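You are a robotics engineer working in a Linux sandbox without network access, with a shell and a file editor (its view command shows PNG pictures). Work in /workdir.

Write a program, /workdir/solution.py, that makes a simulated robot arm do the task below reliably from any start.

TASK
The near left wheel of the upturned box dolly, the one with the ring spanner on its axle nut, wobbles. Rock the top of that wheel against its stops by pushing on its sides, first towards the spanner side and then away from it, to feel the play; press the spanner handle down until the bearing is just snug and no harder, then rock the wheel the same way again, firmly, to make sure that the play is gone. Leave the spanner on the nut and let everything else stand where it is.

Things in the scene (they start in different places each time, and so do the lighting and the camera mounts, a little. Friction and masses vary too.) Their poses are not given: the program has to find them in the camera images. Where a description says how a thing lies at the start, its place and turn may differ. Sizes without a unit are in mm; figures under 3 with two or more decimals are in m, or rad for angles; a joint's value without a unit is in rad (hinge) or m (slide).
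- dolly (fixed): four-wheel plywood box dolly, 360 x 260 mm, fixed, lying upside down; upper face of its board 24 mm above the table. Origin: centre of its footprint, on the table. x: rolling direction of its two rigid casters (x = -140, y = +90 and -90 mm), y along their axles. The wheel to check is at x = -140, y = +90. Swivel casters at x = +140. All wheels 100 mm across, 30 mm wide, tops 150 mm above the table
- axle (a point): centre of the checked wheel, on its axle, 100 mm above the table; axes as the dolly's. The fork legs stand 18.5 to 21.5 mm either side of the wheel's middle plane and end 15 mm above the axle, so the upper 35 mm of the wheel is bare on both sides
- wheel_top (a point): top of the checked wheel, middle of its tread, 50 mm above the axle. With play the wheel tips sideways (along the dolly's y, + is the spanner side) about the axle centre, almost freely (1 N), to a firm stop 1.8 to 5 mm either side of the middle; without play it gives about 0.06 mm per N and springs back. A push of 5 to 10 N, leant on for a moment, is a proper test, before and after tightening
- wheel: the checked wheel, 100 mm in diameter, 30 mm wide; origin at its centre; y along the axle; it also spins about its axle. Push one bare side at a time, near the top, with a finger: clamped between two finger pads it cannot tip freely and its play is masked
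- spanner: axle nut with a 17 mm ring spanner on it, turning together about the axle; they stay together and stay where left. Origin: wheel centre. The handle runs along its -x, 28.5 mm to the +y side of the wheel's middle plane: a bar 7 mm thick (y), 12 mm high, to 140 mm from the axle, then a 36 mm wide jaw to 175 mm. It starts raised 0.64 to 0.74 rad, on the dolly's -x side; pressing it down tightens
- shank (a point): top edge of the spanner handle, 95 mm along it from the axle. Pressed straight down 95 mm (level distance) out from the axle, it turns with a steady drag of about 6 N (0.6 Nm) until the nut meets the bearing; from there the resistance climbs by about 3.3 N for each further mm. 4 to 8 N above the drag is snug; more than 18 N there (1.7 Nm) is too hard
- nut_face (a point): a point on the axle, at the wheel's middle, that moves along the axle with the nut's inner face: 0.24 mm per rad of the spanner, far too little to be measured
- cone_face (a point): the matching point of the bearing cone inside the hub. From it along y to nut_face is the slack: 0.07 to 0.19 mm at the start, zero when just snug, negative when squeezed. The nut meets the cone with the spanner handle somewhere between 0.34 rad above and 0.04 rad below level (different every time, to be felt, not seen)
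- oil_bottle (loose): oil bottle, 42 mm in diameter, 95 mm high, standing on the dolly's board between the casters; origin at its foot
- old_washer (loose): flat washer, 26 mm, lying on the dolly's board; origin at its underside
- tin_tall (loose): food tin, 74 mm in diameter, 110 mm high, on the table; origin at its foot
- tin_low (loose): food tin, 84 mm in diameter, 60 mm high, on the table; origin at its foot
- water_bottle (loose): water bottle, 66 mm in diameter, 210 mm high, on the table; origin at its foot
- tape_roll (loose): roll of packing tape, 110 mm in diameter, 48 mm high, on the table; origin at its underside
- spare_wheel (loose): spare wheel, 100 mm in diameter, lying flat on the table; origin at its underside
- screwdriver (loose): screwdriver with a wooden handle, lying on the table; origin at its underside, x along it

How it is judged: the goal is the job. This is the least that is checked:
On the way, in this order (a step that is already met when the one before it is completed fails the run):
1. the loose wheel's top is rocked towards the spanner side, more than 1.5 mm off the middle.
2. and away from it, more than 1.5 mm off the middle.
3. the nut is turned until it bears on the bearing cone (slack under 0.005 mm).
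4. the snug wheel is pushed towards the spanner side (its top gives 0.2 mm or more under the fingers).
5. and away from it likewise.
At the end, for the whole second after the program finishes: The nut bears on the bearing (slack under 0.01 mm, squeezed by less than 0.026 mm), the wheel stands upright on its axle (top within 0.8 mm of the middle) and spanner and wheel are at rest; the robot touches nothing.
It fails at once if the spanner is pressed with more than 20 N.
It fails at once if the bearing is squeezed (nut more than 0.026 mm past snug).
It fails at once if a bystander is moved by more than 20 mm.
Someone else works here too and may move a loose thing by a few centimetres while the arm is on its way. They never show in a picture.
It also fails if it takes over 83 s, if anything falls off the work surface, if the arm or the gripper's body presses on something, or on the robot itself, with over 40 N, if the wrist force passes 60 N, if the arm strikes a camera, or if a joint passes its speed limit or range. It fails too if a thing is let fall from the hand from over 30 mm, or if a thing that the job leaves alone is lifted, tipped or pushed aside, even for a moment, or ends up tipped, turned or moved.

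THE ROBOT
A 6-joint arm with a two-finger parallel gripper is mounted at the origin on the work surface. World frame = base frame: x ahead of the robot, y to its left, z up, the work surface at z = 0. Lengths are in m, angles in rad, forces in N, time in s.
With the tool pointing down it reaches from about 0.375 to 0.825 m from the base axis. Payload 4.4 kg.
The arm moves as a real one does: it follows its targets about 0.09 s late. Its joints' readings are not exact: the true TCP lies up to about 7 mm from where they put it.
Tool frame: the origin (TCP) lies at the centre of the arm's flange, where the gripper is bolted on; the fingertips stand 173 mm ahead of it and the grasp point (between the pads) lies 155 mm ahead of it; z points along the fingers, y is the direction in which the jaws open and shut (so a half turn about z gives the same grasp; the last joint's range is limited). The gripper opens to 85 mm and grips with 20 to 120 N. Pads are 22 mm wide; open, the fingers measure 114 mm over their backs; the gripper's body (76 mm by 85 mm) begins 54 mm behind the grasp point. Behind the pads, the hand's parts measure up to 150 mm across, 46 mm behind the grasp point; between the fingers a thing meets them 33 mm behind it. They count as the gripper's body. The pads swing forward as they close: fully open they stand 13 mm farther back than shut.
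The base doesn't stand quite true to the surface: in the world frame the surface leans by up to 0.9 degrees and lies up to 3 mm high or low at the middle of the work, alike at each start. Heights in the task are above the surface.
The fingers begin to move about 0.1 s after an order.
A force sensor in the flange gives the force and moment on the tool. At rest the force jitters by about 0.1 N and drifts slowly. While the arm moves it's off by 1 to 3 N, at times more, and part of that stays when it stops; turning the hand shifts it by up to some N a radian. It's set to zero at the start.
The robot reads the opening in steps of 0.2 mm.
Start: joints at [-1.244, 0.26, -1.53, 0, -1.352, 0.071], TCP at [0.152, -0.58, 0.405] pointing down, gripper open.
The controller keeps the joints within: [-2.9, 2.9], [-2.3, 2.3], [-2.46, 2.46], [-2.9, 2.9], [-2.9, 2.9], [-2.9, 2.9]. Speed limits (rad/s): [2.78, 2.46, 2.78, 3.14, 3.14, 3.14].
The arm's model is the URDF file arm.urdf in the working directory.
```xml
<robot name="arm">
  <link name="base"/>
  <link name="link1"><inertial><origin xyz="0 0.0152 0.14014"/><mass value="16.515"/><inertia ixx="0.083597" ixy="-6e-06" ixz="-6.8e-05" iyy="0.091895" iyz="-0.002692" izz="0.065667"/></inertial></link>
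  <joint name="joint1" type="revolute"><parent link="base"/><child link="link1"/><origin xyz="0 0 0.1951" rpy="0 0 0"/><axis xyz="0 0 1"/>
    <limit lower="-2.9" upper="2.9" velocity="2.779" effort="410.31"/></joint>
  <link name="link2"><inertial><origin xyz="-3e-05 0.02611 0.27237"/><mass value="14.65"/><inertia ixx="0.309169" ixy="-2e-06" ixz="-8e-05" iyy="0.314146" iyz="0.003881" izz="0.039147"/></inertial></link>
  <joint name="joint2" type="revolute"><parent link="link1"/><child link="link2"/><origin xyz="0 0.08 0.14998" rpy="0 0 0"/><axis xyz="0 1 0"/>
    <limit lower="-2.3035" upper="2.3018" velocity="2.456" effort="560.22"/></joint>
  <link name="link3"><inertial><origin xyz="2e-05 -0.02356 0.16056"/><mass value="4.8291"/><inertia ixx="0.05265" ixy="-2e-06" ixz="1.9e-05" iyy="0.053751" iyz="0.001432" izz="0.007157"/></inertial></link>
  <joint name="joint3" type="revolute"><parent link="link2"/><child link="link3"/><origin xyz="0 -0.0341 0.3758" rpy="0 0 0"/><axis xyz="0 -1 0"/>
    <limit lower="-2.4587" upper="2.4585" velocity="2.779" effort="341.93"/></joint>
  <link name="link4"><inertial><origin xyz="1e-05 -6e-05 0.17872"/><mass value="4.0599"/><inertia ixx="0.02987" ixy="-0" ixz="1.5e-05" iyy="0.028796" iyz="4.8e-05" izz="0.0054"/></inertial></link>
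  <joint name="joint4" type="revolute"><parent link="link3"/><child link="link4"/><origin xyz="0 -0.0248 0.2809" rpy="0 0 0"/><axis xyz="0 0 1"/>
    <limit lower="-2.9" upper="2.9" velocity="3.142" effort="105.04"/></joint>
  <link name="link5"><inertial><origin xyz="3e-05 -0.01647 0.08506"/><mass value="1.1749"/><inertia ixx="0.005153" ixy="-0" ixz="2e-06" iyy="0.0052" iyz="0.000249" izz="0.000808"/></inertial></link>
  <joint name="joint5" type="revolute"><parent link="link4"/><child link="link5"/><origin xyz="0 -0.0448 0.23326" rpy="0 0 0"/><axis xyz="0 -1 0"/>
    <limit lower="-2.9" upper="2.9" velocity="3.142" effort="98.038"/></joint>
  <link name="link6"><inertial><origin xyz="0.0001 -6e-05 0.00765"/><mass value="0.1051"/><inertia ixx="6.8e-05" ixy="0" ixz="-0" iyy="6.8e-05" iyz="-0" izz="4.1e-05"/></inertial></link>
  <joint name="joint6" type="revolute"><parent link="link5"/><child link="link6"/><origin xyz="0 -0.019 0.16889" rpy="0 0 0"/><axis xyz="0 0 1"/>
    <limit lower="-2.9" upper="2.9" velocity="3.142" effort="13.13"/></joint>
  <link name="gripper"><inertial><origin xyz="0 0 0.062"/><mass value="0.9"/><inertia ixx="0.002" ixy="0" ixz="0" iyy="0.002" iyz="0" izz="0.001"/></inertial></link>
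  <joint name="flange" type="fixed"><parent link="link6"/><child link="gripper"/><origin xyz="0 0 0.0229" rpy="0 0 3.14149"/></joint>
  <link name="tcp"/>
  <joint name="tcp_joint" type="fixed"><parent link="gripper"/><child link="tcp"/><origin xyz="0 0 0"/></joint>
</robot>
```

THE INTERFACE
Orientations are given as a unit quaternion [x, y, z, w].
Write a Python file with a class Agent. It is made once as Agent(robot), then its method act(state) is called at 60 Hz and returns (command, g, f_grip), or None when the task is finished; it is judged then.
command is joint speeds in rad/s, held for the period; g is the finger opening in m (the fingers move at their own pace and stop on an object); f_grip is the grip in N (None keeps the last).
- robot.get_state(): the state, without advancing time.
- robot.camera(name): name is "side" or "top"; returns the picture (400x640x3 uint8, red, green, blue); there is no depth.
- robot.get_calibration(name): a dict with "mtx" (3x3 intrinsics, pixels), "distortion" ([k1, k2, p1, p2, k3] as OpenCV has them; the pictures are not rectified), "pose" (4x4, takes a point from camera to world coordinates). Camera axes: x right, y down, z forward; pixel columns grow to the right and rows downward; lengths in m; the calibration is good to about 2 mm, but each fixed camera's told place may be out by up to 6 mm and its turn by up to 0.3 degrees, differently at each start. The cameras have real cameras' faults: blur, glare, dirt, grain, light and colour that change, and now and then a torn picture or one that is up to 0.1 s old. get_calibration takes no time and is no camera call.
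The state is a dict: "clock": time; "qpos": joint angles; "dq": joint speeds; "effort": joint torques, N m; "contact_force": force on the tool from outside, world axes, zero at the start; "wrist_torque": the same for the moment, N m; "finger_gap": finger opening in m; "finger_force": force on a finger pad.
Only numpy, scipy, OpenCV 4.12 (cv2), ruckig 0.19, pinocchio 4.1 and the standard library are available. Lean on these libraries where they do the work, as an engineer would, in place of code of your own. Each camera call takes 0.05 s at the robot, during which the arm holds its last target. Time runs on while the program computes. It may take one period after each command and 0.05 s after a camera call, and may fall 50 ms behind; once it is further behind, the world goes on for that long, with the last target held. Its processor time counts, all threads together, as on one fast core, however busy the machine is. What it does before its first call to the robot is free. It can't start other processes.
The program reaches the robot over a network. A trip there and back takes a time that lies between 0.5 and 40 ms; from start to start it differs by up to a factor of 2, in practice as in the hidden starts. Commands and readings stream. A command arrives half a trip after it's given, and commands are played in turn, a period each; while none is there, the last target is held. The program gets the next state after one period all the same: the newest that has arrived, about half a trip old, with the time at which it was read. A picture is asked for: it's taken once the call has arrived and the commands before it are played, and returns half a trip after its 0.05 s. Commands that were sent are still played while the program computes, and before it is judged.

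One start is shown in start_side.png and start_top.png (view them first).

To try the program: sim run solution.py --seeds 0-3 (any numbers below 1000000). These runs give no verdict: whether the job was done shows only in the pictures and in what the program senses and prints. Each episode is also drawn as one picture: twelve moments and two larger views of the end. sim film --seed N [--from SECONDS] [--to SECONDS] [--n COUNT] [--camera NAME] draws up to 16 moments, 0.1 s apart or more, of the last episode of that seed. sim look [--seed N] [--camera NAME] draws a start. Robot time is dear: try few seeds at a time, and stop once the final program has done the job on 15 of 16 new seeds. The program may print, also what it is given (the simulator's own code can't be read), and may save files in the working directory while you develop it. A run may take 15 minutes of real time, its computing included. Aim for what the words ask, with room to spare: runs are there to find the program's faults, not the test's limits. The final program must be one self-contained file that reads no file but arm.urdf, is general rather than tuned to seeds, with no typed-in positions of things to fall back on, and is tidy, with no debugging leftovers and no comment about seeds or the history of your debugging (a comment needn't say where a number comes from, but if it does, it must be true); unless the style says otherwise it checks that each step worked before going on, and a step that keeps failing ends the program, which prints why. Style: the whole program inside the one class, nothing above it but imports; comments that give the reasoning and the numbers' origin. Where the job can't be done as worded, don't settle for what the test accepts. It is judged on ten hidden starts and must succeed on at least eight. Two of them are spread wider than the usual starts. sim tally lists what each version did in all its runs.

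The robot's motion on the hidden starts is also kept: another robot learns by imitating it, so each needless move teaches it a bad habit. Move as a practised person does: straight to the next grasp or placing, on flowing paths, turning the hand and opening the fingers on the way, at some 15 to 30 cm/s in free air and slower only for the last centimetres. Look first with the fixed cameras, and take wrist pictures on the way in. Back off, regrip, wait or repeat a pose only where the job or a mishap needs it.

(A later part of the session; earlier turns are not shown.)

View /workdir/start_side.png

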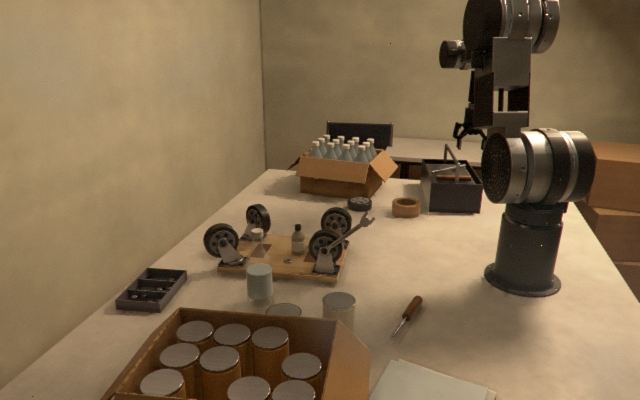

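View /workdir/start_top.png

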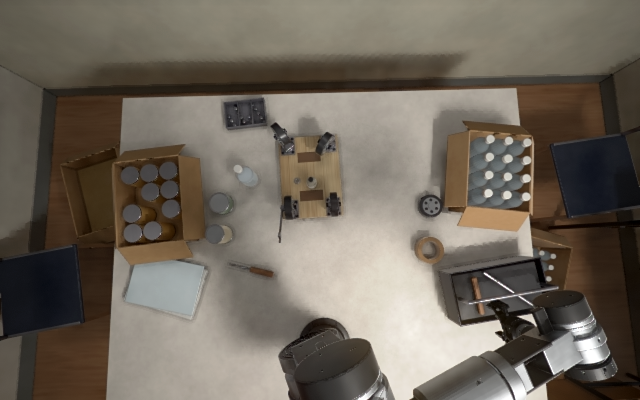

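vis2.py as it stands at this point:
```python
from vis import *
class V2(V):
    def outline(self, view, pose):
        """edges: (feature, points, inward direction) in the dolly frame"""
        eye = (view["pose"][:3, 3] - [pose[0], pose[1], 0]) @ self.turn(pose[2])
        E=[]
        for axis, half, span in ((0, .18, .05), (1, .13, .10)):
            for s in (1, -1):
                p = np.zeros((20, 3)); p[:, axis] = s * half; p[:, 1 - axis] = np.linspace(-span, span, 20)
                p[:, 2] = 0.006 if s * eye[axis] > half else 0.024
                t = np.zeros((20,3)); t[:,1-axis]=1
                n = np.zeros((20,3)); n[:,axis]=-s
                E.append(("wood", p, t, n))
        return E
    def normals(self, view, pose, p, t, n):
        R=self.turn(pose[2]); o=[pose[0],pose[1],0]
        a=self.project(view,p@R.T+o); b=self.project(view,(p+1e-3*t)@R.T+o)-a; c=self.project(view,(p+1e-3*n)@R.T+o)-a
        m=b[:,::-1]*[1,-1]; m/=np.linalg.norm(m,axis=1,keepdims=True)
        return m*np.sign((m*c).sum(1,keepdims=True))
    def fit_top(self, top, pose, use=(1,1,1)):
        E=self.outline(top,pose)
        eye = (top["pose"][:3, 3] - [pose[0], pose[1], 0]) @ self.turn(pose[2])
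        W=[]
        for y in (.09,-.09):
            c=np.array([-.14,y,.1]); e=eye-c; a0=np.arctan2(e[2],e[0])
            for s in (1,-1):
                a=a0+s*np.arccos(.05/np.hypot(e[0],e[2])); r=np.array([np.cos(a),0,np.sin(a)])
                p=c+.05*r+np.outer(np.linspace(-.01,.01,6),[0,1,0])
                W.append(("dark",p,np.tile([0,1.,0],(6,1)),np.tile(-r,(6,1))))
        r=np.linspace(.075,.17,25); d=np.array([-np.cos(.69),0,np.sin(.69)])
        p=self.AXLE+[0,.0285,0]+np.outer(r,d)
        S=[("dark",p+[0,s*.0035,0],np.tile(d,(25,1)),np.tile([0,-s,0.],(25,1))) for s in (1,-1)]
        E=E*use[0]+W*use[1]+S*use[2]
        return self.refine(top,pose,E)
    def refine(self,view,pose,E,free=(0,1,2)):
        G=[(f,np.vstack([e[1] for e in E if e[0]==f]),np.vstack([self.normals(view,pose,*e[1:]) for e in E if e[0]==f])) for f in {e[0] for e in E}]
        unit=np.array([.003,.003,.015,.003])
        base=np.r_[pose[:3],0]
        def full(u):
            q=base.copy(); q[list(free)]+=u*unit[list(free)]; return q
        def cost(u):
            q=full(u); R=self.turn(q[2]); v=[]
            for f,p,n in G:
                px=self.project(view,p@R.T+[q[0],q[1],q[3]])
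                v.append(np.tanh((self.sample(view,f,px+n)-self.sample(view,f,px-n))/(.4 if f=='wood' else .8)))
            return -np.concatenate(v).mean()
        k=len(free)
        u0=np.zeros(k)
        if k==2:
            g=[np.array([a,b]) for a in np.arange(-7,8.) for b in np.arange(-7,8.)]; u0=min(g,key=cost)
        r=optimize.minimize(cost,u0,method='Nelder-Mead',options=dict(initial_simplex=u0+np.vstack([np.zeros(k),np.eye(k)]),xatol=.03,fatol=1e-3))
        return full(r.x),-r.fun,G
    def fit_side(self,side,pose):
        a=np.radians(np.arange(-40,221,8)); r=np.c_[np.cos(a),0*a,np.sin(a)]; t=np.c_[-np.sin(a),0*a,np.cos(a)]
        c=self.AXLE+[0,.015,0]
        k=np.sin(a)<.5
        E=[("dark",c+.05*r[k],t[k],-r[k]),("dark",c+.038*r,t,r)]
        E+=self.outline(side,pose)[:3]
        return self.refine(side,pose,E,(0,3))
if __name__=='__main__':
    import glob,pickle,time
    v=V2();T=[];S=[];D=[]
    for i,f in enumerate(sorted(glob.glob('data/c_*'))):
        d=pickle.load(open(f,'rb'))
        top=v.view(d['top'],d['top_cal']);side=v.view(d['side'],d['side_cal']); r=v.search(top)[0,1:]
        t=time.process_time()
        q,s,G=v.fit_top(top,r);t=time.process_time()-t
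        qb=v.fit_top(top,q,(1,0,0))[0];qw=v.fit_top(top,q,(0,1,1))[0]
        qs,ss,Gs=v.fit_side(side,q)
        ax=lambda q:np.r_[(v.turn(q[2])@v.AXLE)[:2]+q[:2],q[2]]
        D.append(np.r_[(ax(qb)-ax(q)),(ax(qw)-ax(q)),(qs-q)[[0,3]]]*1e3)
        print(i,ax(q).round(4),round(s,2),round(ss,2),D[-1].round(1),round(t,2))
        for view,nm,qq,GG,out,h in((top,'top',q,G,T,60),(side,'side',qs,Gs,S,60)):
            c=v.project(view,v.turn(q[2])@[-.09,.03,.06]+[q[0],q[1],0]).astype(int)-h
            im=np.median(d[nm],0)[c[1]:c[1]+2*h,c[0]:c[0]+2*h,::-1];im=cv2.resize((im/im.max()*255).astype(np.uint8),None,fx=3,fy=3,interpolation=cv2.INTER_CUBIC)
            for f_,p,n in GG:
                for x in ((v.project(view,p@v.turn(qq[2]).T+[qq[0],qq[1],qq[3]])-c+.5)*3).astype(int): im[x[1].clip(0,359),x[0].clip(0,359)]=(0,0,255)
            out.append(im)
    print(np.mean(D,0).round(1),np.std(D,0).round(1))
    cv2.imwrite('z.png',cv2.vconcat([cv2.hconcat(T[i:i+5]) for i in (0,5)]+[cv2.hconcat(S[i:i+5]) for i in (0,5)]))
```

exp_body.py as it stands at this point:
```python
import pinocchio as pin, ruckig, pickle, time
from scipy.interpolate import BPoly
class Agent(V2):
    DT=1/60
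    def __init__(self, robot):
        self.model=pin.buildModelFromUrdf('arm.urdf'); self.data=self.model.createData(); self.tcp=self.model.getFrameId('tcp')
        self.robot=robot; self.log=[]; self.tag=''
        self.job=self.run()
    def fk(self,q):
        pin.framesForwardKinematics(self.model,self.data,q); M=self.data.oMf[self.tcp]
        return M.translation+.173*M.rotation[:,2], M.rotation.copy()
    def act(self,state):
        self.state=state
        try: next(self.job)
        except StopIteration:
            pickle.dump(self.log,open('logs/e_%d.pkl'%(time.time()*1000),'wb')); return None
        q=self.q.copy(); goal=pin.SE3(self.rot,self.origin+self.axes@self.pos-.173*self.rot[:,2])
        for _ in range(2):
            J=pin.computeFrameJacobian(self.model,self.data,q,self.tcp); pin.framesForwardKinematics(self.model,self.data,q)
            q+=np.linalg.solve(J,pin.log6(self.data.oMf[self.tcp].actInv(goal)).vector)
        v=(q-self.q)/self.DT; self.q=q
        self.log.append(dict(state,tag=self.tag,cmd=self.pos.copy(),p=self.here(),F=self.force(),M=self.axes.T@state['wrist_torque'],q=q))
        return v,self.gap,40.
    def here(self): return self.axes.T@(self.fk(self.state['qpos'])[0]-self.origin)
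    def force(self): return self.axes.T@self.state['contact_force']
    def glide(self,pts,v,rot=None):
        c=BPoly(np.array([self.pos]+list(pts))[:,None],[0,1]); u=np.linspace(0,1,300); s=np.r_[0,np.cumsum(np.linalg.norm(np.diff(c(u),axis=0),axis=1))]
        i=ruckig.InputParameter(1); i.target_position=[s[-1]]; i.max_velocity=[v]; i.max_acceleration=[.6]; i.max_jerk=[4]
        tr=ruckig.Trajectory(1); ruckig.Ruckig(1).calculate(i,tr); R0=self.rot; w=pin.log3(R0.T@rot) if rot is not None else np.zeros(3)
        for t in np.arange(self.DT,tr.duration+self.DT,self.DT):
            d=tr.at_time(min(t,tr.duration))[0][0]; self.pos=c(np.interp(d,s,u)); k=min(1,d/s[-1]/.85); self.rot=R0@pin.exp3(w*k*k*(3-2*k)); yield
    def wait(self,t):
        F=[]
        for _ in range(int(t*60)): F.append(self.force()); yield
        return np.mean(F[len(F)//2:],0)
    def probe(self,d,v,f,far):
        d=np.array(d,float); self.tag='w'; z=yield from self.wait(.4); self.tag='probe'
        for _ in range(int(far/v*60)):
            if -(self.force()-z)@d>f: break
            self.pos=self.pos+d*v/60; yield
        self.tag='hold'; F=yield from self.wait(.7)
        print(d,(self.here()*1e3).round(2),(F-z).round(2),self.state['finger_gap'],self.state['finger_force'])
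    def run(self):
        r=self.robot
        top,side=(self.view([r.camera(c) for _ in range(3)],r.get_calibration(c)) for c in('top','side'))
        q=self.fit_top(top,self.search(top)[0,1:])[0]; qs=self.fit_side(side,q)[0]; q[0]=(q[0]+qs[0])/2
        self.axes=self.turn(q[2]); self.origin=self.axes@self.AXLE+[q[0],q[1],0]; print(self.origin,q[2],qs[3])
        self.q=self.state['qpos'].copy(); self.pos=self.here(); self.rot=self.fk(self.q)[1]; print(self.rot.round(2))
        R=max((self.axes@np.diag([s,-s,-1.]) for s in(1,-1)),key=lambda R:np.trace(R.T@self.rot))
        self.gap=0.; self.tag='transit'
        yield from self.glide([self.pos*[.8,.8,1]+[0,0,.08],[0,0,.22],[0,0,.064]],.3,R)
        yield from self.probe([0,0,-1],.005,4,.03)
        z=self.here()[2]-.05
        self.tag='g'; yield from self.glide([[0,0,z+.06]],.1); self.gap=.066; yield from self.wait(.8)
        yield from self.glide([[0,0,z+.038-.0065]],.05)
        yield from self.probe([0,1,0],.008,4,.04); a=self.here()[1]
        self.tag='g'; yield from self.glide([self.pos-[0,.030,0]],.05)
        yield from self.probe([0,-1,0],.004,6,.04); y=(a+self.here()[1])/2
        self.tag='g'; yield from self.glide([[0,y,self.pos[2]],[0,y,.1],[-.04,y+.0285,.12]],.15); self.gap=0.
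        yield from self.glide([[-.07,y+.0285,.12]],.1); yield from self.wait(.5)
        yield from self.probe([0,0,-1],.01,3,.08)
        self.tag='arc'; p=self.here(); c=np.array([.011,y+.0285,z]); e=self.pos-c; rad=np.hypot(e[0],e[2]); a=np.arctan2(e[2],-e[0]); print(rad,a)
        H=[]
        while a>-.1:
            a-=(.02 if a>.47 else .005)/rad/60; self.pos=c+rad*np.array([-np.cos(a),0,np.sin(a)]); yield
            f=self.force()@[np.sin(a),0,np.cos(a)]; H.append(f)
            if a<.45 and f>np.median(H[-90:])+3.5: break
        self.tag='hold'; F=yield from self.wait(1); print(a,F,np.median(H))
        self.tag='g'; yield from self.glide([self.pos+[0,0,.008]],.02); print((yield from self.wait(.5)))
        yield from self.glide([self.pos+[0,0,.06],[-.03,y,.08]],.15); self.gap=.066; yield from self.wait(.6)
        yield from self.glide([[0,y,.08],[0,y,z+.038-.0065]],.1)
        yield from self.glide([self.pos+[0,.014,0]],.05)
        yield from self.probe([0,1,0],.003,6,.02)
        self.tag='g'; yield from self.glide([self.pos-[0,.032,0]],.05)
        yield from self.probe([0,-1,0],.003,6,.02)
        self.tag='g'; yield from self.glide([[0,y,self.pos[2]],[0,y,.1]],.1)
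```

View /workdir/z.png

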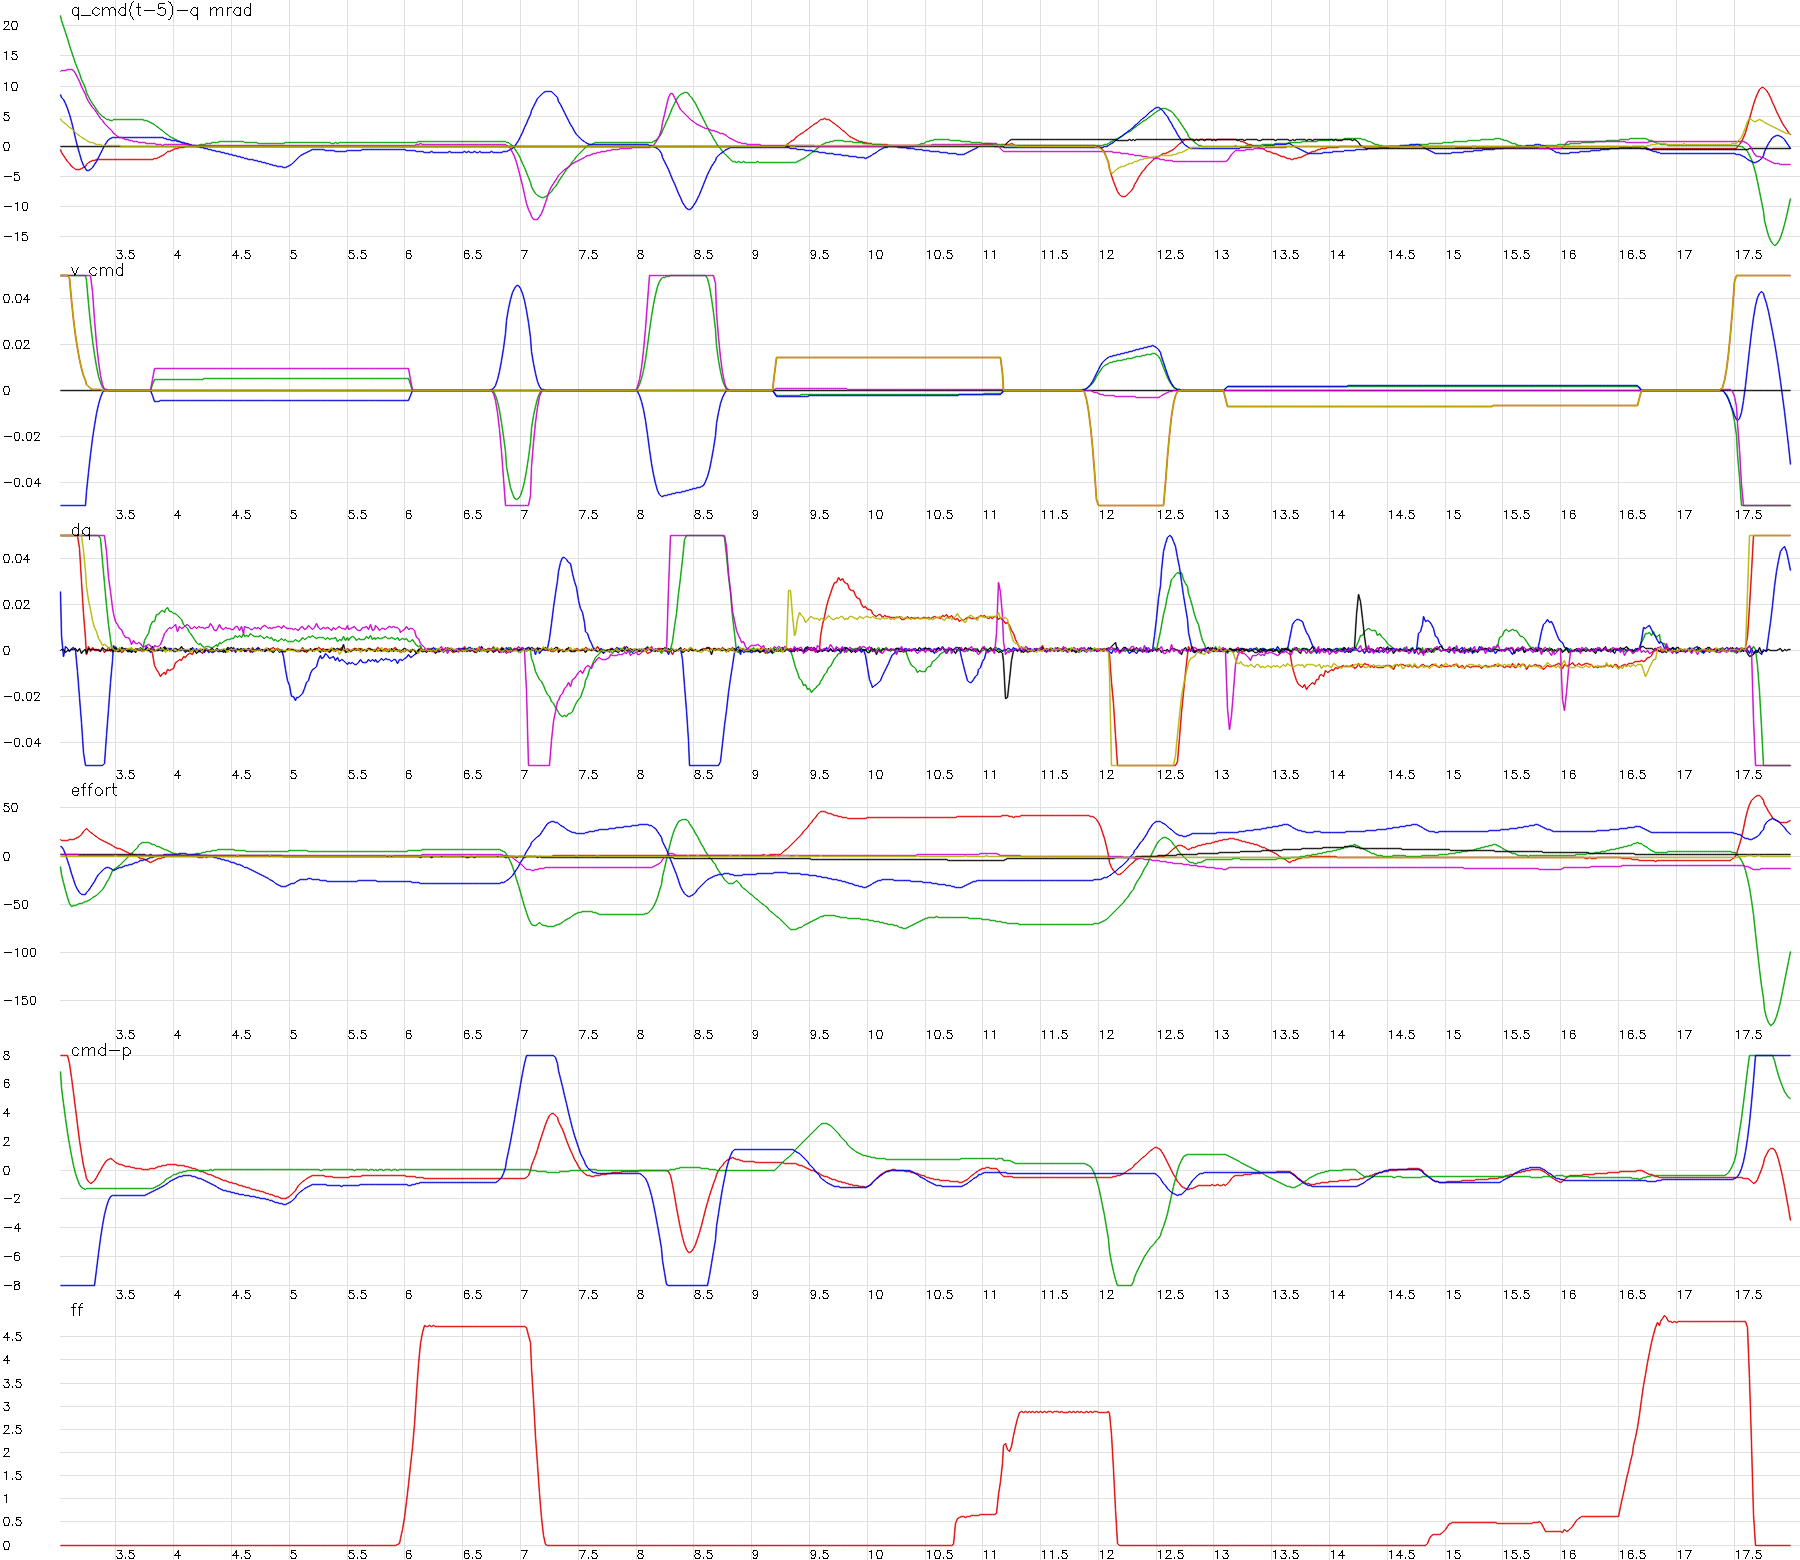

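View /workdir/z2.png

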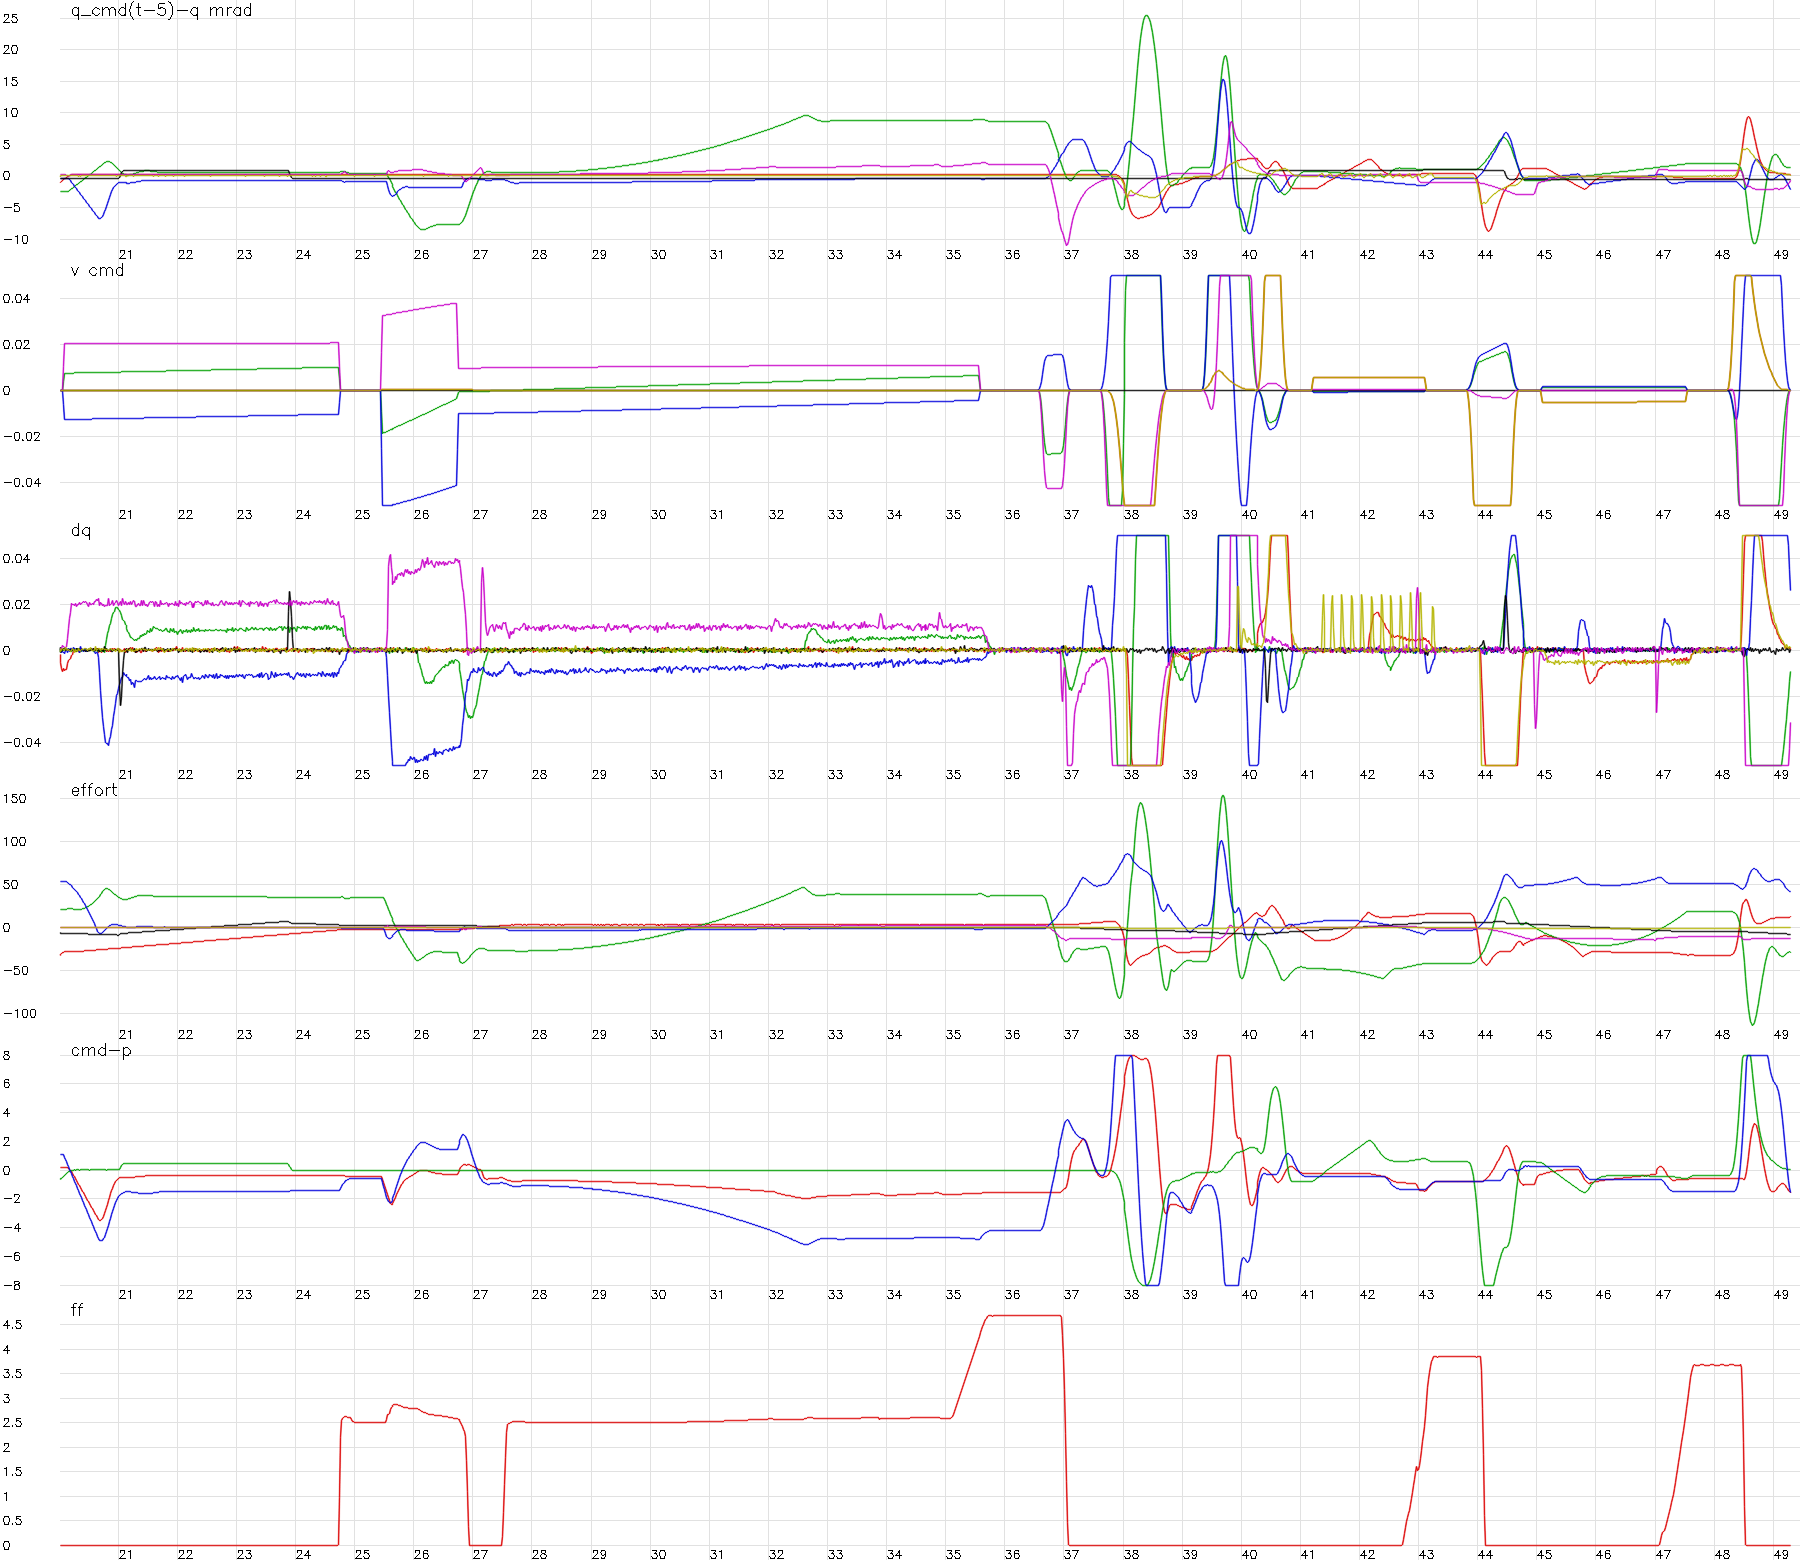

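```bash
cd /workdir; cat > solution.py <<'E'
import cv2
import numpy as np
import pinocchio as pin
import ruckig
from scipy import interpolate, ndimage, optimize


class Agent:
    """Feels the play of the dolly's wheel, snugs its bearing, and feels again.

    The cameras place the axle to about a centimetre; the rest is done by touch.
    Motion is planned in the axle frame (origin at the checked wheel's centre, axes
    as the dolly's) for the "tip": the point midway between the shut fingertips.
    The job is a generator that moves the tip's target and yields once a period.
    Units are m, rad, N and s.
    """

    DT = 1 / 60
    TIP = 0.173  # flange to shut fingertips
    PAD_HALF = 0.011  # half a pad's width

    # The dolly, from the task's description.
    AXLE = np.array([-0.140, 0.090, 0.100])
    BOARD_HALF = (0.180, 0.130)
    BOARD_TOP = 0.024
    RADIUS = 0.050
    WIDTH = 0.030
    HANDLE_Y = 0.0285
    HANDLE_EDGE = 0.006  # top edge of the handle above its middle line
    HANDLE_START = 0.69  # middle of the range it starts in

    # Rocking. Cameras (6 mm + 0.3 degrees) and joints (7 mm) can add up to 20 mm,
    # so the first straddle leaves 23 mm a side; once the wheel is felt, 11 mm do.
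    WIDE_GAP = 0.076
    NARROW_GAP = 0.052
    DEPTH = 0.015  # fingertip below the wheel's top: within the bare 35 mm at +-10 mm
    ROCK_X = 0.008  # a little past the top, away from the raised handle
    # Rolled towards the wheel, the pad bears on the top rim however deep it reaches.
    # The push so has the full 50 mm lever, which pad friction cannot cancel.
    ROLL = 0.06
    PUSH = 8.0  # a proper test is 5 to 10 N
    FIRM = 4.0  # well above the 1 N that tips the loose wheel: it is on its stop
    # Travel from first touch to FIRM: under 1 mm of spring in a snug wheel and the
    # arm, at least 3.6 mm more for a loose wheel going from stop to stop.
    PLAY_LIMIT = 0.0018

    # Pressing. A lever longer than the task's 95 mm keeps the force, pad friction
    # included, well under 20 N, and is still short of the jaw at 140 mm.
    LEVER = 0.112
    SNUG_TORQUE = 6.0 * 0.095  # above the drag: the middle of "4 to 8 N at 95 mm"
    # The handle may end 0.06 rad below level. Pitched by more than that, the same
    # edge of the fingertips bears on it throughout, and the lever does not jump.
    PITCH = 0.09

    TOUCH = 0.3  # pad force that counts as contact
    MAX_LOAD = 18.0  # more than this at the wrist is never intended
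    TRIES = 3

    def __init__(self, robot):
        self.robot = robot
        self.model = pin.buildModelFromUrdf("arm.urdf")
        self.data = self.model.createData()
        self.tcp = self.model.getFrameId("tcp")
        self.origin = self.axes = None  # the axle frame in the world
        self.state = self.q = self.tip = self.rot = self.gap = None
        self.wrist_zero = np.zeros(3)
        self.speed = 0.0  # of the tip's target
        self.wheel_felt = False
        self.depth = self.DEPTH
        self.handle = self.HANDLE_START  # the handle's angle when last touched
        self.drags = []  # pad forces met while turning the spanner
        self.job = self.run()

    def act(self, state):
        self.state = state
        try:
            next(self.job)
        except StopIteration:
            return None
        last, self.q = self.q, self.solve_joints()
        return (self.q - last) / self.DT, self.gap, 40.0

    # ------------------------------------------------------------------ the job

    def run(self):
        if not self.locate():
            print("Stopped: the dolly was not found in the pictures.")
            return
        self.q = np.array(self.state["qpos"])
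        self.tip, self.rot = self.measure_tip()
        self.gap = self.WIDE_GAP
        # The pads are alike, so take the nearer of the two half turns of the hand.
        self.upright = max((np.diag([s, -s, -1.0]) for s in (1, -1)),
                           key=lambda r: np.trace(r.T @ self.rot))
        play_felt = False
        for _ in range(self.TRIES):
            try:
                if not play_felt:
                    if (yield from self.rock()) < self.PLAY_LIMIT:
                        raise RuntimeError("no play was felt in the loose wheel")
                    play_felt = True
                yield from self.tighten()
                if (yield from self.rock()) > self.PLAY_LIMIT:
                    raise RuntimeError("the wheel still has play")
                print("Done: the bearing is snug and the play is gone.")
                break
            except RuntimeError as error:
                print(f"Step failed: {error}.")
                yield from self.withdraw()
                if self.state["clock"] > 55:  # another try would overrun the 83 s
                    print("Stopped: no time for another try.")
                    return
        else:
            print(f"Stopped: {self.TRIES} tries failed.")
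            return
        yield from self.withdraw()

    def rock(self):
        """Straddles the wheel and pushes it to +y, then to -y; returns its travel."""
        gap = self.NARROW_GAP if self.wheel_felt else self.WIDE_GAP
        free = gap - self.WIDTH
        # Open pads stand back (13 mm at 85 mm, along an arc), and the roll lifts
        # the pushing finger; the tip goes lower by both.
        z = self.RADIUS - self.depth - 0.013 * (gap / 0.085) ** 2.7 - self.ROLL * gap / 2
        goal = np.array([self.ROCK_X, 0, z])
        if np.linalg.norm(self.tip[:2]) > 0.2:
            # From afar: over the clutter and the raised spanner (0.13 above the axle).
            way = [[*(0.7 * self.tip[:2]), 0.19], goal + [0, 0, 0.19], goal + [0, 0, 0.11]]
            speed = 0.30
        else:
            way = [[self.tip[0] + 0.015, self.tip[1], max(self.tip[2] + 0.03, 0.07)],
                   goal + [0, 0, 0.075], goal + [0, 0, 0.045]]
            speed = 0.18
        yield from self.glide(way + [goal], speed, self.hand(roll=-self.ROLL),
                              gap=gap, gap_above=self.tip[2] + 0.005)

        near = free / 2 - 0.004 if self.wheel_felt else None
        touch_a, stop_a = yield from self.push(1, free / 2 + 0.03, near)
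        # The other finger meets the wheel one free width back; slow down 4 mm short.
        across = [self.ROCK_X, stop_a - free + 0.004, z]
        yield from self.glide([across], 0.15, self.hand(roll=self.ROLL), end_speed=0.006)
        touch_b, stop_b = yield from self.push(-1, 0.025, across[1])

        # The stops lie evenly about the wheel's middle plane: move the frame there.
        middle = np.array([0, (stop_a + stop_b) / 2, 0])
        self.origin = self.origin + self.axes @ middle
        self.tip = self.tip - middle
        self.wheel_felt = True
        travel = stop_a - touch_a, touch_b - stop_b
        print(f"The wheel gave {travel[0] * 1e3:.1f} mm and {travel[1] * 1e3:.1f} mm"
              f" up to {self.FIRM:.0f} N.")
        return max(travel)

    def push(self, side, reach, near):
        """Leans on the wheel along side * y; returns y at first touch and at FIRM.

        Past y = near (None if unknown) the wheel is close and the finger slows.
        """
        start = self.tip[1]
        touch = stop = None
        while (force := self.pad_force()) < self.PUSH - 0.5:
            y = self.measure_tip()[0][1]
            if touch is None and force > self.TOUCH:
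                touch = y
            if stop is None and force > self.FIRM:
                stop = y
            if abs(self.tip[1] - start) > reach:
                self.depth = min(self.depth + 0.005, 0.025)  # it likely passed above
                raise RuntimeError("the finger met no stop of the wheel")
            # The stop is about 6 N/mm stiff and the arm answers 0.15 s late, so the
            # speed falls with the force. The search speed suits only a loose wheel,
            # whose play takes up the 2 mm needed to brake.
            searching = touch is None and (near is None or side * (near - self.tip[1]) > 0)
            speed = 0.015 if searching else max(0.0007 * (self.PUSH - force), 0.001)
            yield from self.creep([0, side, 0], speed)
        y = self.measure_tip()[0][1]
        force = yield from self.hold(0.45)
        if force < 5 or stop is None:
            raise RuntimeError(f"the push on the wheel did not hold ({force:.1f} N at y = {y:.3f})")
        print(f"Pushed the wheel to {'+y' if side > 0 else '-y'} with {force:.1f} N.")
        return touch, stop

    def tighten(self):
        """Presses the handle down with shut fingers until the force says snug."""
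        down = self.press_direction(self.handle)
        contact = np.array([self.PAD_HALF, self.HANDLE_Y, 0]) + pin.rpy.rotate(
            "y", self.handle) @ [-self.LEVER, 0, self.HANDLE_EDGE]
        # 22 mm covers the handle's starting range (6 mm) and the frame's errors.
        start = contact - 0.022 * down
        way = [self.tip + [0, 0.01, 0.04], [-0.02, self.HANDLE_Y, max(start[2], 0.08) + 0.025],
               start - 0.025 * down, start]
        yield from self.glide(way, 0.18, self.hand(), end_speed=0.03,
                              gap=0.0, gap_above=self.RADIUS + 0.008)

        while True:
            angle, lever = self.handle_under_tip()
            force = self.pad_force()
            if force > self.TOUCH:
                self.handle = angle
                self.drags.append(force)
            elif angle < self.handle - 0.2:
                raise RuntimeError("the fingers missed the handle or slid off it")
            if angle < -0.2:  # -0.06 at the lowest, plus 10 mm of height error and more
                raise RuntimeError("the nut did not meet the bearing")
            # Most of the stroke is plain drag, so the median is the drag. Until there
            # are samples enough, the task's 0.6 Nm stands in for it.
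            drag = np.median(self.drags) if len(self.drags) > 30 else 0.6 / lever
            short = drag + self.SNUG_TORQUE / lever - force
            if short < 0.3:
                break
            # The nut cannot bear above 0.34 rad; 0.47 allows for height error and
            # braking. Below it the speed falls with the force, from about 12 mm/s,
            # at which the arm's delay costs 3 N of the 5 N to go.
            speed = 0.03 if angle > 0.47 and short > 2 else np.clip(0.0023 * short, 0.0015, 0.012)
            yield from self.creep(self.press_direction(angle), speed)

        force = yield from self.hold(0.25)
        above = (force - drag) * lever / 0.095
        print(f"Pressed {above:.1f} N above a drag of {drag * lever / 0.095:.1f} N"
              f" (both as at 95 mm), the handle at {self.handle:.2f} rad.")
        if above < 4:
            raise RuntimeError("the bearing's resistance did not hold")

    def handle_under_tip(self):
        """Angle and lever of a handle that touches the fingertips' outer edge."""
        x, _, z = self.measure_tip()[0] - [self.PAD_HALF, 0, 0]
        lever = np.hypot(x, z)
        return np.arctan2(z, -x) - self.HANDLE_EDGE / lever, lever

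    @staticmethod
    def press_direction(angle):
        """Square to the handle, but at most 0.35 rad off plumb.

        A flatter stroke would have the shoulder reverse under load, where it sticks.
        """
        angle = min(angle, 0.35)
        return np.array([-np.sin(angle), 0, -np.cos(angle)])

    def withdraw(self):
        """Eases off whatever is touched and rises clear of the wheel."""
        x, y, z = self.tip
        # Astride the wheel, go towards its middle; elsewhere straight up.
        if abs(x) < self.RADIUS and self.wheel_felt:
            y -= np.clip(y, -0.008, 0.008)
        self.speed = 0.0
        yield from self.glide([[x, y, z + 0.01], [x, y, max(z + 0.03, 0.10)]], 0.18,
                              self.rot, guarded=False)
        yield from self.hold(0.15)

    # ------------------------------------------------------- moving and feeling

    def hand(self, roll=0.0):
        """The hand's orientation: fingers down, jaws along the axle."""
        return pin.rpy.rpyToMatrix(roll, -self.PITCH, 0) @ self.upright

    def glide(self, way, speed, rot, end_speed=0.0, gap=None, gap_above=0.0, guarded=True):
        """Free move from rest along the Bezier curve with control points `way`.

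        The hand turns to `rot` on the way, and the fingers go to `gap` as soon as
        the tip is higher than `gap_above`.
        """
        curve = interpolate.BPoly(np.array([self.tip, *way])[:, None], [0, 1])
        u = np.linspace(0, 1, 400)
        length = np.r_[0, np.linalg.norm(np.diff(curve(u), axis=0), axis=1).cumsum()]
        limits = ruckig.InputParameter(1)
        limits.target_position, limits.target_velocity = [length[-1]], [end_speed]
        limits.max_velocity, limits.max_acceleration, limits.max_jerk = [speed], [0.5], [3.0]
        profile = ruckig.Trajectory(1)
        ruckig.Ruckig(1).calculate(limits, profile)
        first, turn = self.rot, pin.log3(self.rot.T @ rot)
        for t in np.arange(self.DT, profile.duration + self.DT, self.DT):
            done = profile.at_time(min(t, profile.duration))[0][0]
            self.tip = curve(np.interp(done, length, u))
            share = min(done / length[-1] / 0.9, 1)  # turned before the last stretch
            self.rot = first @ pin.exp3(turn * share ** 2 * (3 - 2 * share))
            if gap is not None and self.tip[2] > gap_above:
                self.gap = gap
            # Turning the hand shifts the wrist sensor's zero; follow it in free air.
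            if self.pad_force() < self.TOUCH:
                self.wrist_zero += (self.state["contact_force"] - self.wrist_zero) * self.DT / 0.25
            if guarded:
                self.check_load()
            yield
        self.speed = end_speed

    def creep(self, direction, speed):
        """One period of slow motion, its speed changing by at most 0.3 m/s^2."""
        self.check_load()
        self.speed += np.clip(speed - self.speed, -0.3 * self.DT, 0.3 * self.DT)
        self.tip = self.tip + np.multiply(direction, self.speed * self.DT)
        yield

    def hold(self, seconds):
        """Stands still; returns the pad force at the end."""
        self.speed = 0.0
        for _ in range(round(seconds / self.DT)):
            yield
        return self.pad_force()

    def check_load(self):
        load = np.linalg.norm(self.state["contact_force"] - self.wrist_zero)
        if load > self.MAX_LOAD:
            raise RuntimeError(f"the hand met an unexpected {load:.0f} N")

    def pad_force(self):
        """Force square to the touched surface, free of the wrist sensor's errors.

        The reading is the mean of the two pads: half of what the wrist feels along
        a push by one finger or by both tips.
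        """
        return 2 * self.state["finger_force"]

    def measure_tip(self):
        """The tip's position and the hand's orientation, from the joint readings."""
        pin.framesForwardKinematics(self.model, self.data, np.array(self.state["qpos"]))
        tip = pin.SE3(self.axes, self.origin).actInv(self.data.oMf[self.tcp])
        return tip.translation + self.TIP * tip.rotation[:, 2], tip.rotation.copy()

    def solve_joints(self):
        """Joint angles for the tip's target: two Newton steps from the last ones."""
        goal = pin.SE3(self.axes, self.origin) * pin.SE3(
            self.rot, self.tip - self.TIP * self.rot[:, 2])
        q = self.q
        for _ in range(2):
            jacobian = pin.computeFrameJacobian(self.model, self.data, q, self.tcp)
            pin.framesForwardKinematics(self.model, self.data, q)
            q = q + np.linalg.solve(jacobian, pin.log6(self.data.oMf[self.tcp].actInv(goal)).vector)
        return q

    # ------------------------------------------------------------------- seeing

    def locate(self):
        """Sets the axle frame from the pictures. A pose is the dolly's (x, y, z, yaw)."""
        for _ in range(self.TRIES):
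            top, side = self.look("top"), self.look("side")
            pose = self.search(top)
            pose, contrast = self.fit(top, pose, self.top_edges(top, pose), [0, 1, 3])
            if contrast < 0.18:  # true fits have 0.3 to 0.6
                continue
            # The side camera measures x as well as the top one does, with errors of
            # its own, so take the mean. Its z is left free only to absorb its errors.
            seen, contrast = self.fit(side, pose, self.side_edges(side, pose), [0, 2], spread=7)
            if contrast > 0.15:
                pose[0] = (pose[0] + seen[0]) / 2
            self.axes = pin.rpy.rotate("z", pose[3])
            self.origin = pose[:3] + self.axes @ self.AXLE
            print(f"Axle seen at {self.origin.round(3)}, turned {pose[3]:.3f} rad.")
            return True
        return False

    def look(self, name):
        """A camera's projection and two feature maps of its picture.

        The median of three pictures drops a torn one and some grain. Differences of
        logarithms are the same in any light: "wood" is high where yellow outweighs
        blue and ignores shadows; "dark" shows tyres and spanner.
        """
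        cal = self.robot.get_calibration(name)
        picture = np.sort([self.robot.camera(name) for _ in range(3)], axis=0)[1]
        picture = cv2.undistort(picture.astype(np.float32), cal["mtx"], cal["distortion"])
        log = np.log(cv2.GaussianBlur(picture, (0, 0), 0.7) + 4)
        return {"wood": log @ np.float32([0.6, 0.4, -1]), "dark": log @ np.float32([-1 / 3] * 3),
                "projection": cal["mtx"] @ np.linalg.inv(cal["pose"])[:3], "eye": cal["pose"][:3, 3]}

    def search(self, top):
        """Rough pose: a wooden rectangle with two dark wheels, anywhere in reach."""
        cell, half, margin = 0.005, 135, 45  # a plan of 1.35 m; the margin fits a dolly
        centre = np.array([0.65, 0, 0])
        cells = np.arange(margin - half, half - margin + 1) * cell
        places = np.stack(np.meshgrid(cells, cells, [0.0]), -1)[:, :, 0]

        def plan(feature, height, axes):
            """The feature on a level plane, columns along the dolly's x."""
            corner = centre + axes @ [-half * cell, -half * cell, height]
            to_world = np.c_[np.r_[axes[:, :2] * cell, [[0, 0]]], np.r_[corner, 1]]
            return cv2.warpPerspective(
                top[feature], top["projection"] @ to_world, (2 * half + 1,) * 2,
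                flags=cv2.INTER_LINEAR | cv2.WARP_INVERSE_MAP, borderMode=cv2.BORDER_REPLICATE)

        def patch(image, x, y, size):
            """Mean over a patch at (x, y) on the dolly, for every place of the dolly."""
            mean = cv2.blur(image, tuple(round(s / cell) | 1 for s in size))
            col, row = margin + round(x / cell), margin + round(y / cell)
            return mean[row:row + len(cells), col:col + len(cells)]

        (hx, hy), (wx, wy, _) = self.BOARD_HALF, self.AXLE
        found = []
        for yaw in np.radians(np.arange(-60, 61, 3)):  # the rigid casters are the near ones
            axes = pin.rpy.rotate("z", yaw)
            wood, dark = plan("wood", self.BOARD_TOP, axes), plan("dark", 0.115, axes)
            cues = []
            for s in (1, -1):
                cues += [patch(wood, 0, s * (hy - 0.01), (0.16, 0.015))
                         - patch(wood, 0, s * (hy + 0.015), (0.16, 0.015)),
                         patch(wood, s * (hx - 0.01), 0, (0.015, 0.08))
                         - patch(wood, s * (hx + 0.015), 0, (0.015, 0.08)),
                         (patch(dark, wx, s * wy, (0.08, 0.025)) - patch(dark, wx, 0, (0.06, 0.06))) / 2]
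            # Saturated, so that a few strong edges (a carton's) cannot outvote the rest.
            cues = np.tanh(np.array(cues) / 0.2)
            score = cues.mean(axis=0) + 0.3 * cues.min(axis=0)
            reach = np.linalg.norm(places[..., :2] + (centre @ axes + self.AXLE)[:2], axis=-1)
            score[(reach < 0.40) | (reach > 0.83)] = -np.inf
            best = np.unravel_index(score.argmax(), score.shape)
            found.append((score[best], np.r_[centre + axes @ places[best], yaw]))
        return max(found, key=lambda f: f[0])[1]

    # An edge is (feature, points, direction along it, direction into the feature),
    # all in the dolly's frame.

    def board_edges(self, view, pose):
        """The board's outline between the casters: +x, -x, +y and -y sides."""
        eye = (view["eye"] - pose[:3]) @ pin.rpy.rotate("z", pose[3])
        edges = []
        for axis, span in ((0, 0.05), (1, 0.10)):
            along = np.eye(3)[1 - axis]
            for out in (np.eye(3)[axis], -np.eye(3)[axis]):
                # Where the board's flank shows, the wood ends at its lower edge.
                height = 0.006 if eye @ out > self.BOARD_HALF[axis] else self.BOARD_TOP
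                middle = out * self.BOARD_HALF[axis] + [0, 0, height]
                edges.append(("wood", middle + np.outer(np.linspace(-span, span, 20), along), along, -out))
        return edges

    def top_edges(self, view, pose):
        """The board, the treads of the rigid wheels and both flanks of the handle."""
        eye = (view["eye"] - pose[:3]) @ pin.rpy.rotate("z", pose[3])
        edges = self.board_edges(view, pose)
        y = np.array([0, 1.0, 0])
        dx, _, dz = eye - self.AXLE
        handle = pin.rpy.rotate("y", self.HANDLE_START) @ [-1, 0, 0]
        shank = self.AXLE + self.HANDLE_Y * y + np.outer(np.linspace(0.075, 0.17, 25), handle)
        for s in (1, -1):
            graze = np.arctan2(dz, dx) + s * np.arccos(self.RADIUS / np.hypot(dx, dz))
            out = np.array([np.cos(graze), 0, np.sin(graze)])
            tread = self.RADIUS * out + np.outer(np.linspace(-0.01, 0.01, 6), y)
            edges += [("dark", self.AXLE + tread, y, -out),
                      ("dark", self.AXLE * [1, -1, 1] + tread, y, -out),
                      ("dark", shank + s * 0.0035 * y, handle, -s * y)]
        return edges

    def side_edges(self, view, pose):
        """The board's ends and near side, and the checked wheel's black tyre."""
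        angle = np.radians(np.arange(-40, 221, 8))  # the fork hides the rest
        out = np.c_[np.cos(angle), 0 * angle, np.sin(angle)]
        along = np.cross(out, [0, 1, 0])
        face = self.AXLE + [0, self.WIDTH / 2, 0]
        low = out[:, 2] < 0.5  # higher up, the tread and the far wheel lie behind it
        return self.board_edges(view, pose)[:3] + [
            ("dark", face + self.RADIUS * out[low], along[low], -out[low]),
            ("dark", face + 0.038 * out, along, out)]  # the tyre's inner edge, as pictured

    def fit(self, view, pose, edges, free, spread=0):
        """Shifts the pose's `free` entries to the most contrast across the edges.

        Works in steps of about a pixel, first on a grid of +-spread steps.
        Returns the pose and its contrast, which is at most 1.
        """
        def pixels(points, pose):
            world = points @ pin.rpy.rotate("z", pose[3]).T + pose[:3]
            return cv2.perspectiveTransform(world[None], view["projection"])[0]

        groups = []
        for feature, full in (("wood", 0.4), ("dark", 0.8)):  # a clear edge's contrast
            points, along, inward = (
                np.vstack([np.broadcast_to(e[i], e[1].shape) for e in edges if e[0] == feature])
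                for i in (1, 2, 3))
            here = pixels(points, pose)
            normal = (pixels(points + 0.001 * along, pose) - here)[:, ::-1] * [1, -1]
            normal *= np.sign((normal * (pixels(points + 0.001 * inward, pose) - here)).sum(1))[:, None]
            groups.append((view[feature] / full, points, normal / np.linalg.norm(normal, axis=1)[:, None]))
        steps = np.diag([0.003, 0.003, 0.003, 0.015])[free]

        def cost(shift):
            rises = []
            for image, points, normal in groups:
                at = pixels(points, pose + shift @ steps)
                inside, outside = (
                    ndimage.map_coordinates(image, p.T[::-1], order=1, mode="nearest")
                    for p in (at + normal, at - normal))
                rises.append(inside - outside)
            return -np.tanh(np.concatenate(rises)).mean()

        n = len(free)
        shift = min(np.indices([2 * spread + 1] * n).reshape(n, -1).T - spread, key=cost)
        best = optimize.minimize(cost, shift, method="Nelder-Mead", options={
            "initial_simplex": shift + np.vstack([np.zeros(n), np.eye(n)]), "xatol": 0.03, "fatol": 1e-3})
        return pose + best.x @ steps, -best.fun
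E
cat > vtest.py <<'E'
import glob,pickle,time,numpy as np
from solution import Agent
class R:
    def __init__(s,d): s.d=d;s.i=0
    def get_calibration(s,n): return s.d[n+'_cal']
    def camera(s,n): s.i+=1; return s.d[n][s.i%3]
class A(Agent):
    def fit(s,*a,**k):
        r=super().fit(*a,**k); print(round(r[1],2),end=' '); return r
if __name__=='__main__':
  for f in sorted(glob.glob('data/c_*')):
    a=A(R(pickle.load(open(f,'rb'))));t=time.process_time();a.locate();t=time.process_time()-t
  print(t)
E
python3 vtest.py
cat > devtail.py <<'E'

import pickle, time
Base=Agent
class Agent(Base):
    def act(self,state):
        r=Base.act(self,state)
        if not hasattr(self,'log'): self.log=[]
        if r is None:
            pickle.dump(self.log,open('logs/e_%d.pkl'%(time.time()*1000),'wb')); return r
        self.log.append(dict(state,cmd=self.tip.copy(),p=self.measure_tip()[0],F=self.axes.T@(state['contact_force']-self.wrist_zero),M=self.axes.T@state['wrist_torque'],q=self.q,origin=self.origin,rot=self.measure_tip()[1]))
        return r
E
```

```text
0.45 0.34 Axle seen at [0.526 0.062 0.1  ], turned 0.204 rad.
0.45 0.32 Axle seen at [ 0.564 -0.092  0.1  ], turned -0.048 rad.
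0.56 0.34 Axle seen at [0.515 0.003 0.1  ], turned 0.121 rad.
0.49 0.42 Axle seen at [0.609 0.053 0.1  ], turned -0.043 rad.
0.46 0.35 Axle seen at [ 0.647 -0.062  0.1  ], turned -0.250 rad.
0.45 0.34 Axle seen at [ 0.518 -0.063  0.1  ], turned 0.012 rad.
0.47 0.35 Axle seen at [ 0.565 -0.262  0.1  ], turned 0.196 rad.
0.46 0.26 Axle seen at [0.638 0.075 0.1  ], turned -0.160 rad.
0.58 0.36 Axle seen at [0.633 0.035 0.1  ], turned -0.071 rad.
0.39 0.34 Axle seen at [ 0.565 -0.032  0.1  ], turned 0.169 rad.
0.45 0.46 Axle seen at [0.579 0.059 0.1  ], turned -0.195 rad.
0.48 0.42 Axle seen at [0.576 0.121 0.1  ], turned -0.151 rad.
0.44 0.3 Axle seen at [ 0.587 -0.085  0.1  ], turned 0.085 rad.
0.37 0.23 Axle seen at [0.598 0.001 0.1  ], turned 0.011 rad.
0.42 0.31 Axle seen at [ 0.629 -0.013  0.1  ], turned -0.273 rad.
0.45 0.34 Axle seen at [0.522 0.078 0.1  ], turned -0.097 rad.
0.48 0.29 Axle seen at [ 0.569 -0.184  0.1  ], turned 0.218 rad.
0.47 0.27 Axle seen at [ 0.52  -0.031  0.1  ], turned 0.033 rad.
0.44 0.29 Axle seen at [ 0.534 -0.157  0.1  ], turned -0.265 rad.
0.47 0.35 Axle seen at [ 0.517 -0.052  0.1  ], turned 0.016 rad.
0.47 0.32 Axle seen at [0.577 0.077 0.1  ], turned 0.011 rad.
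0.51 0.36 Axle seen at [ 0.565 -0.059  0.1  ], turned 0.120 rad.
0.28 0.37 Axle seen at [0.526 0.081 0.1  ], turned 0.138 rad.
0.4 0.37 Axle seen at [0.657 0.123 0.1  ], turned -0.229 rad.
0.32835220399999976
```

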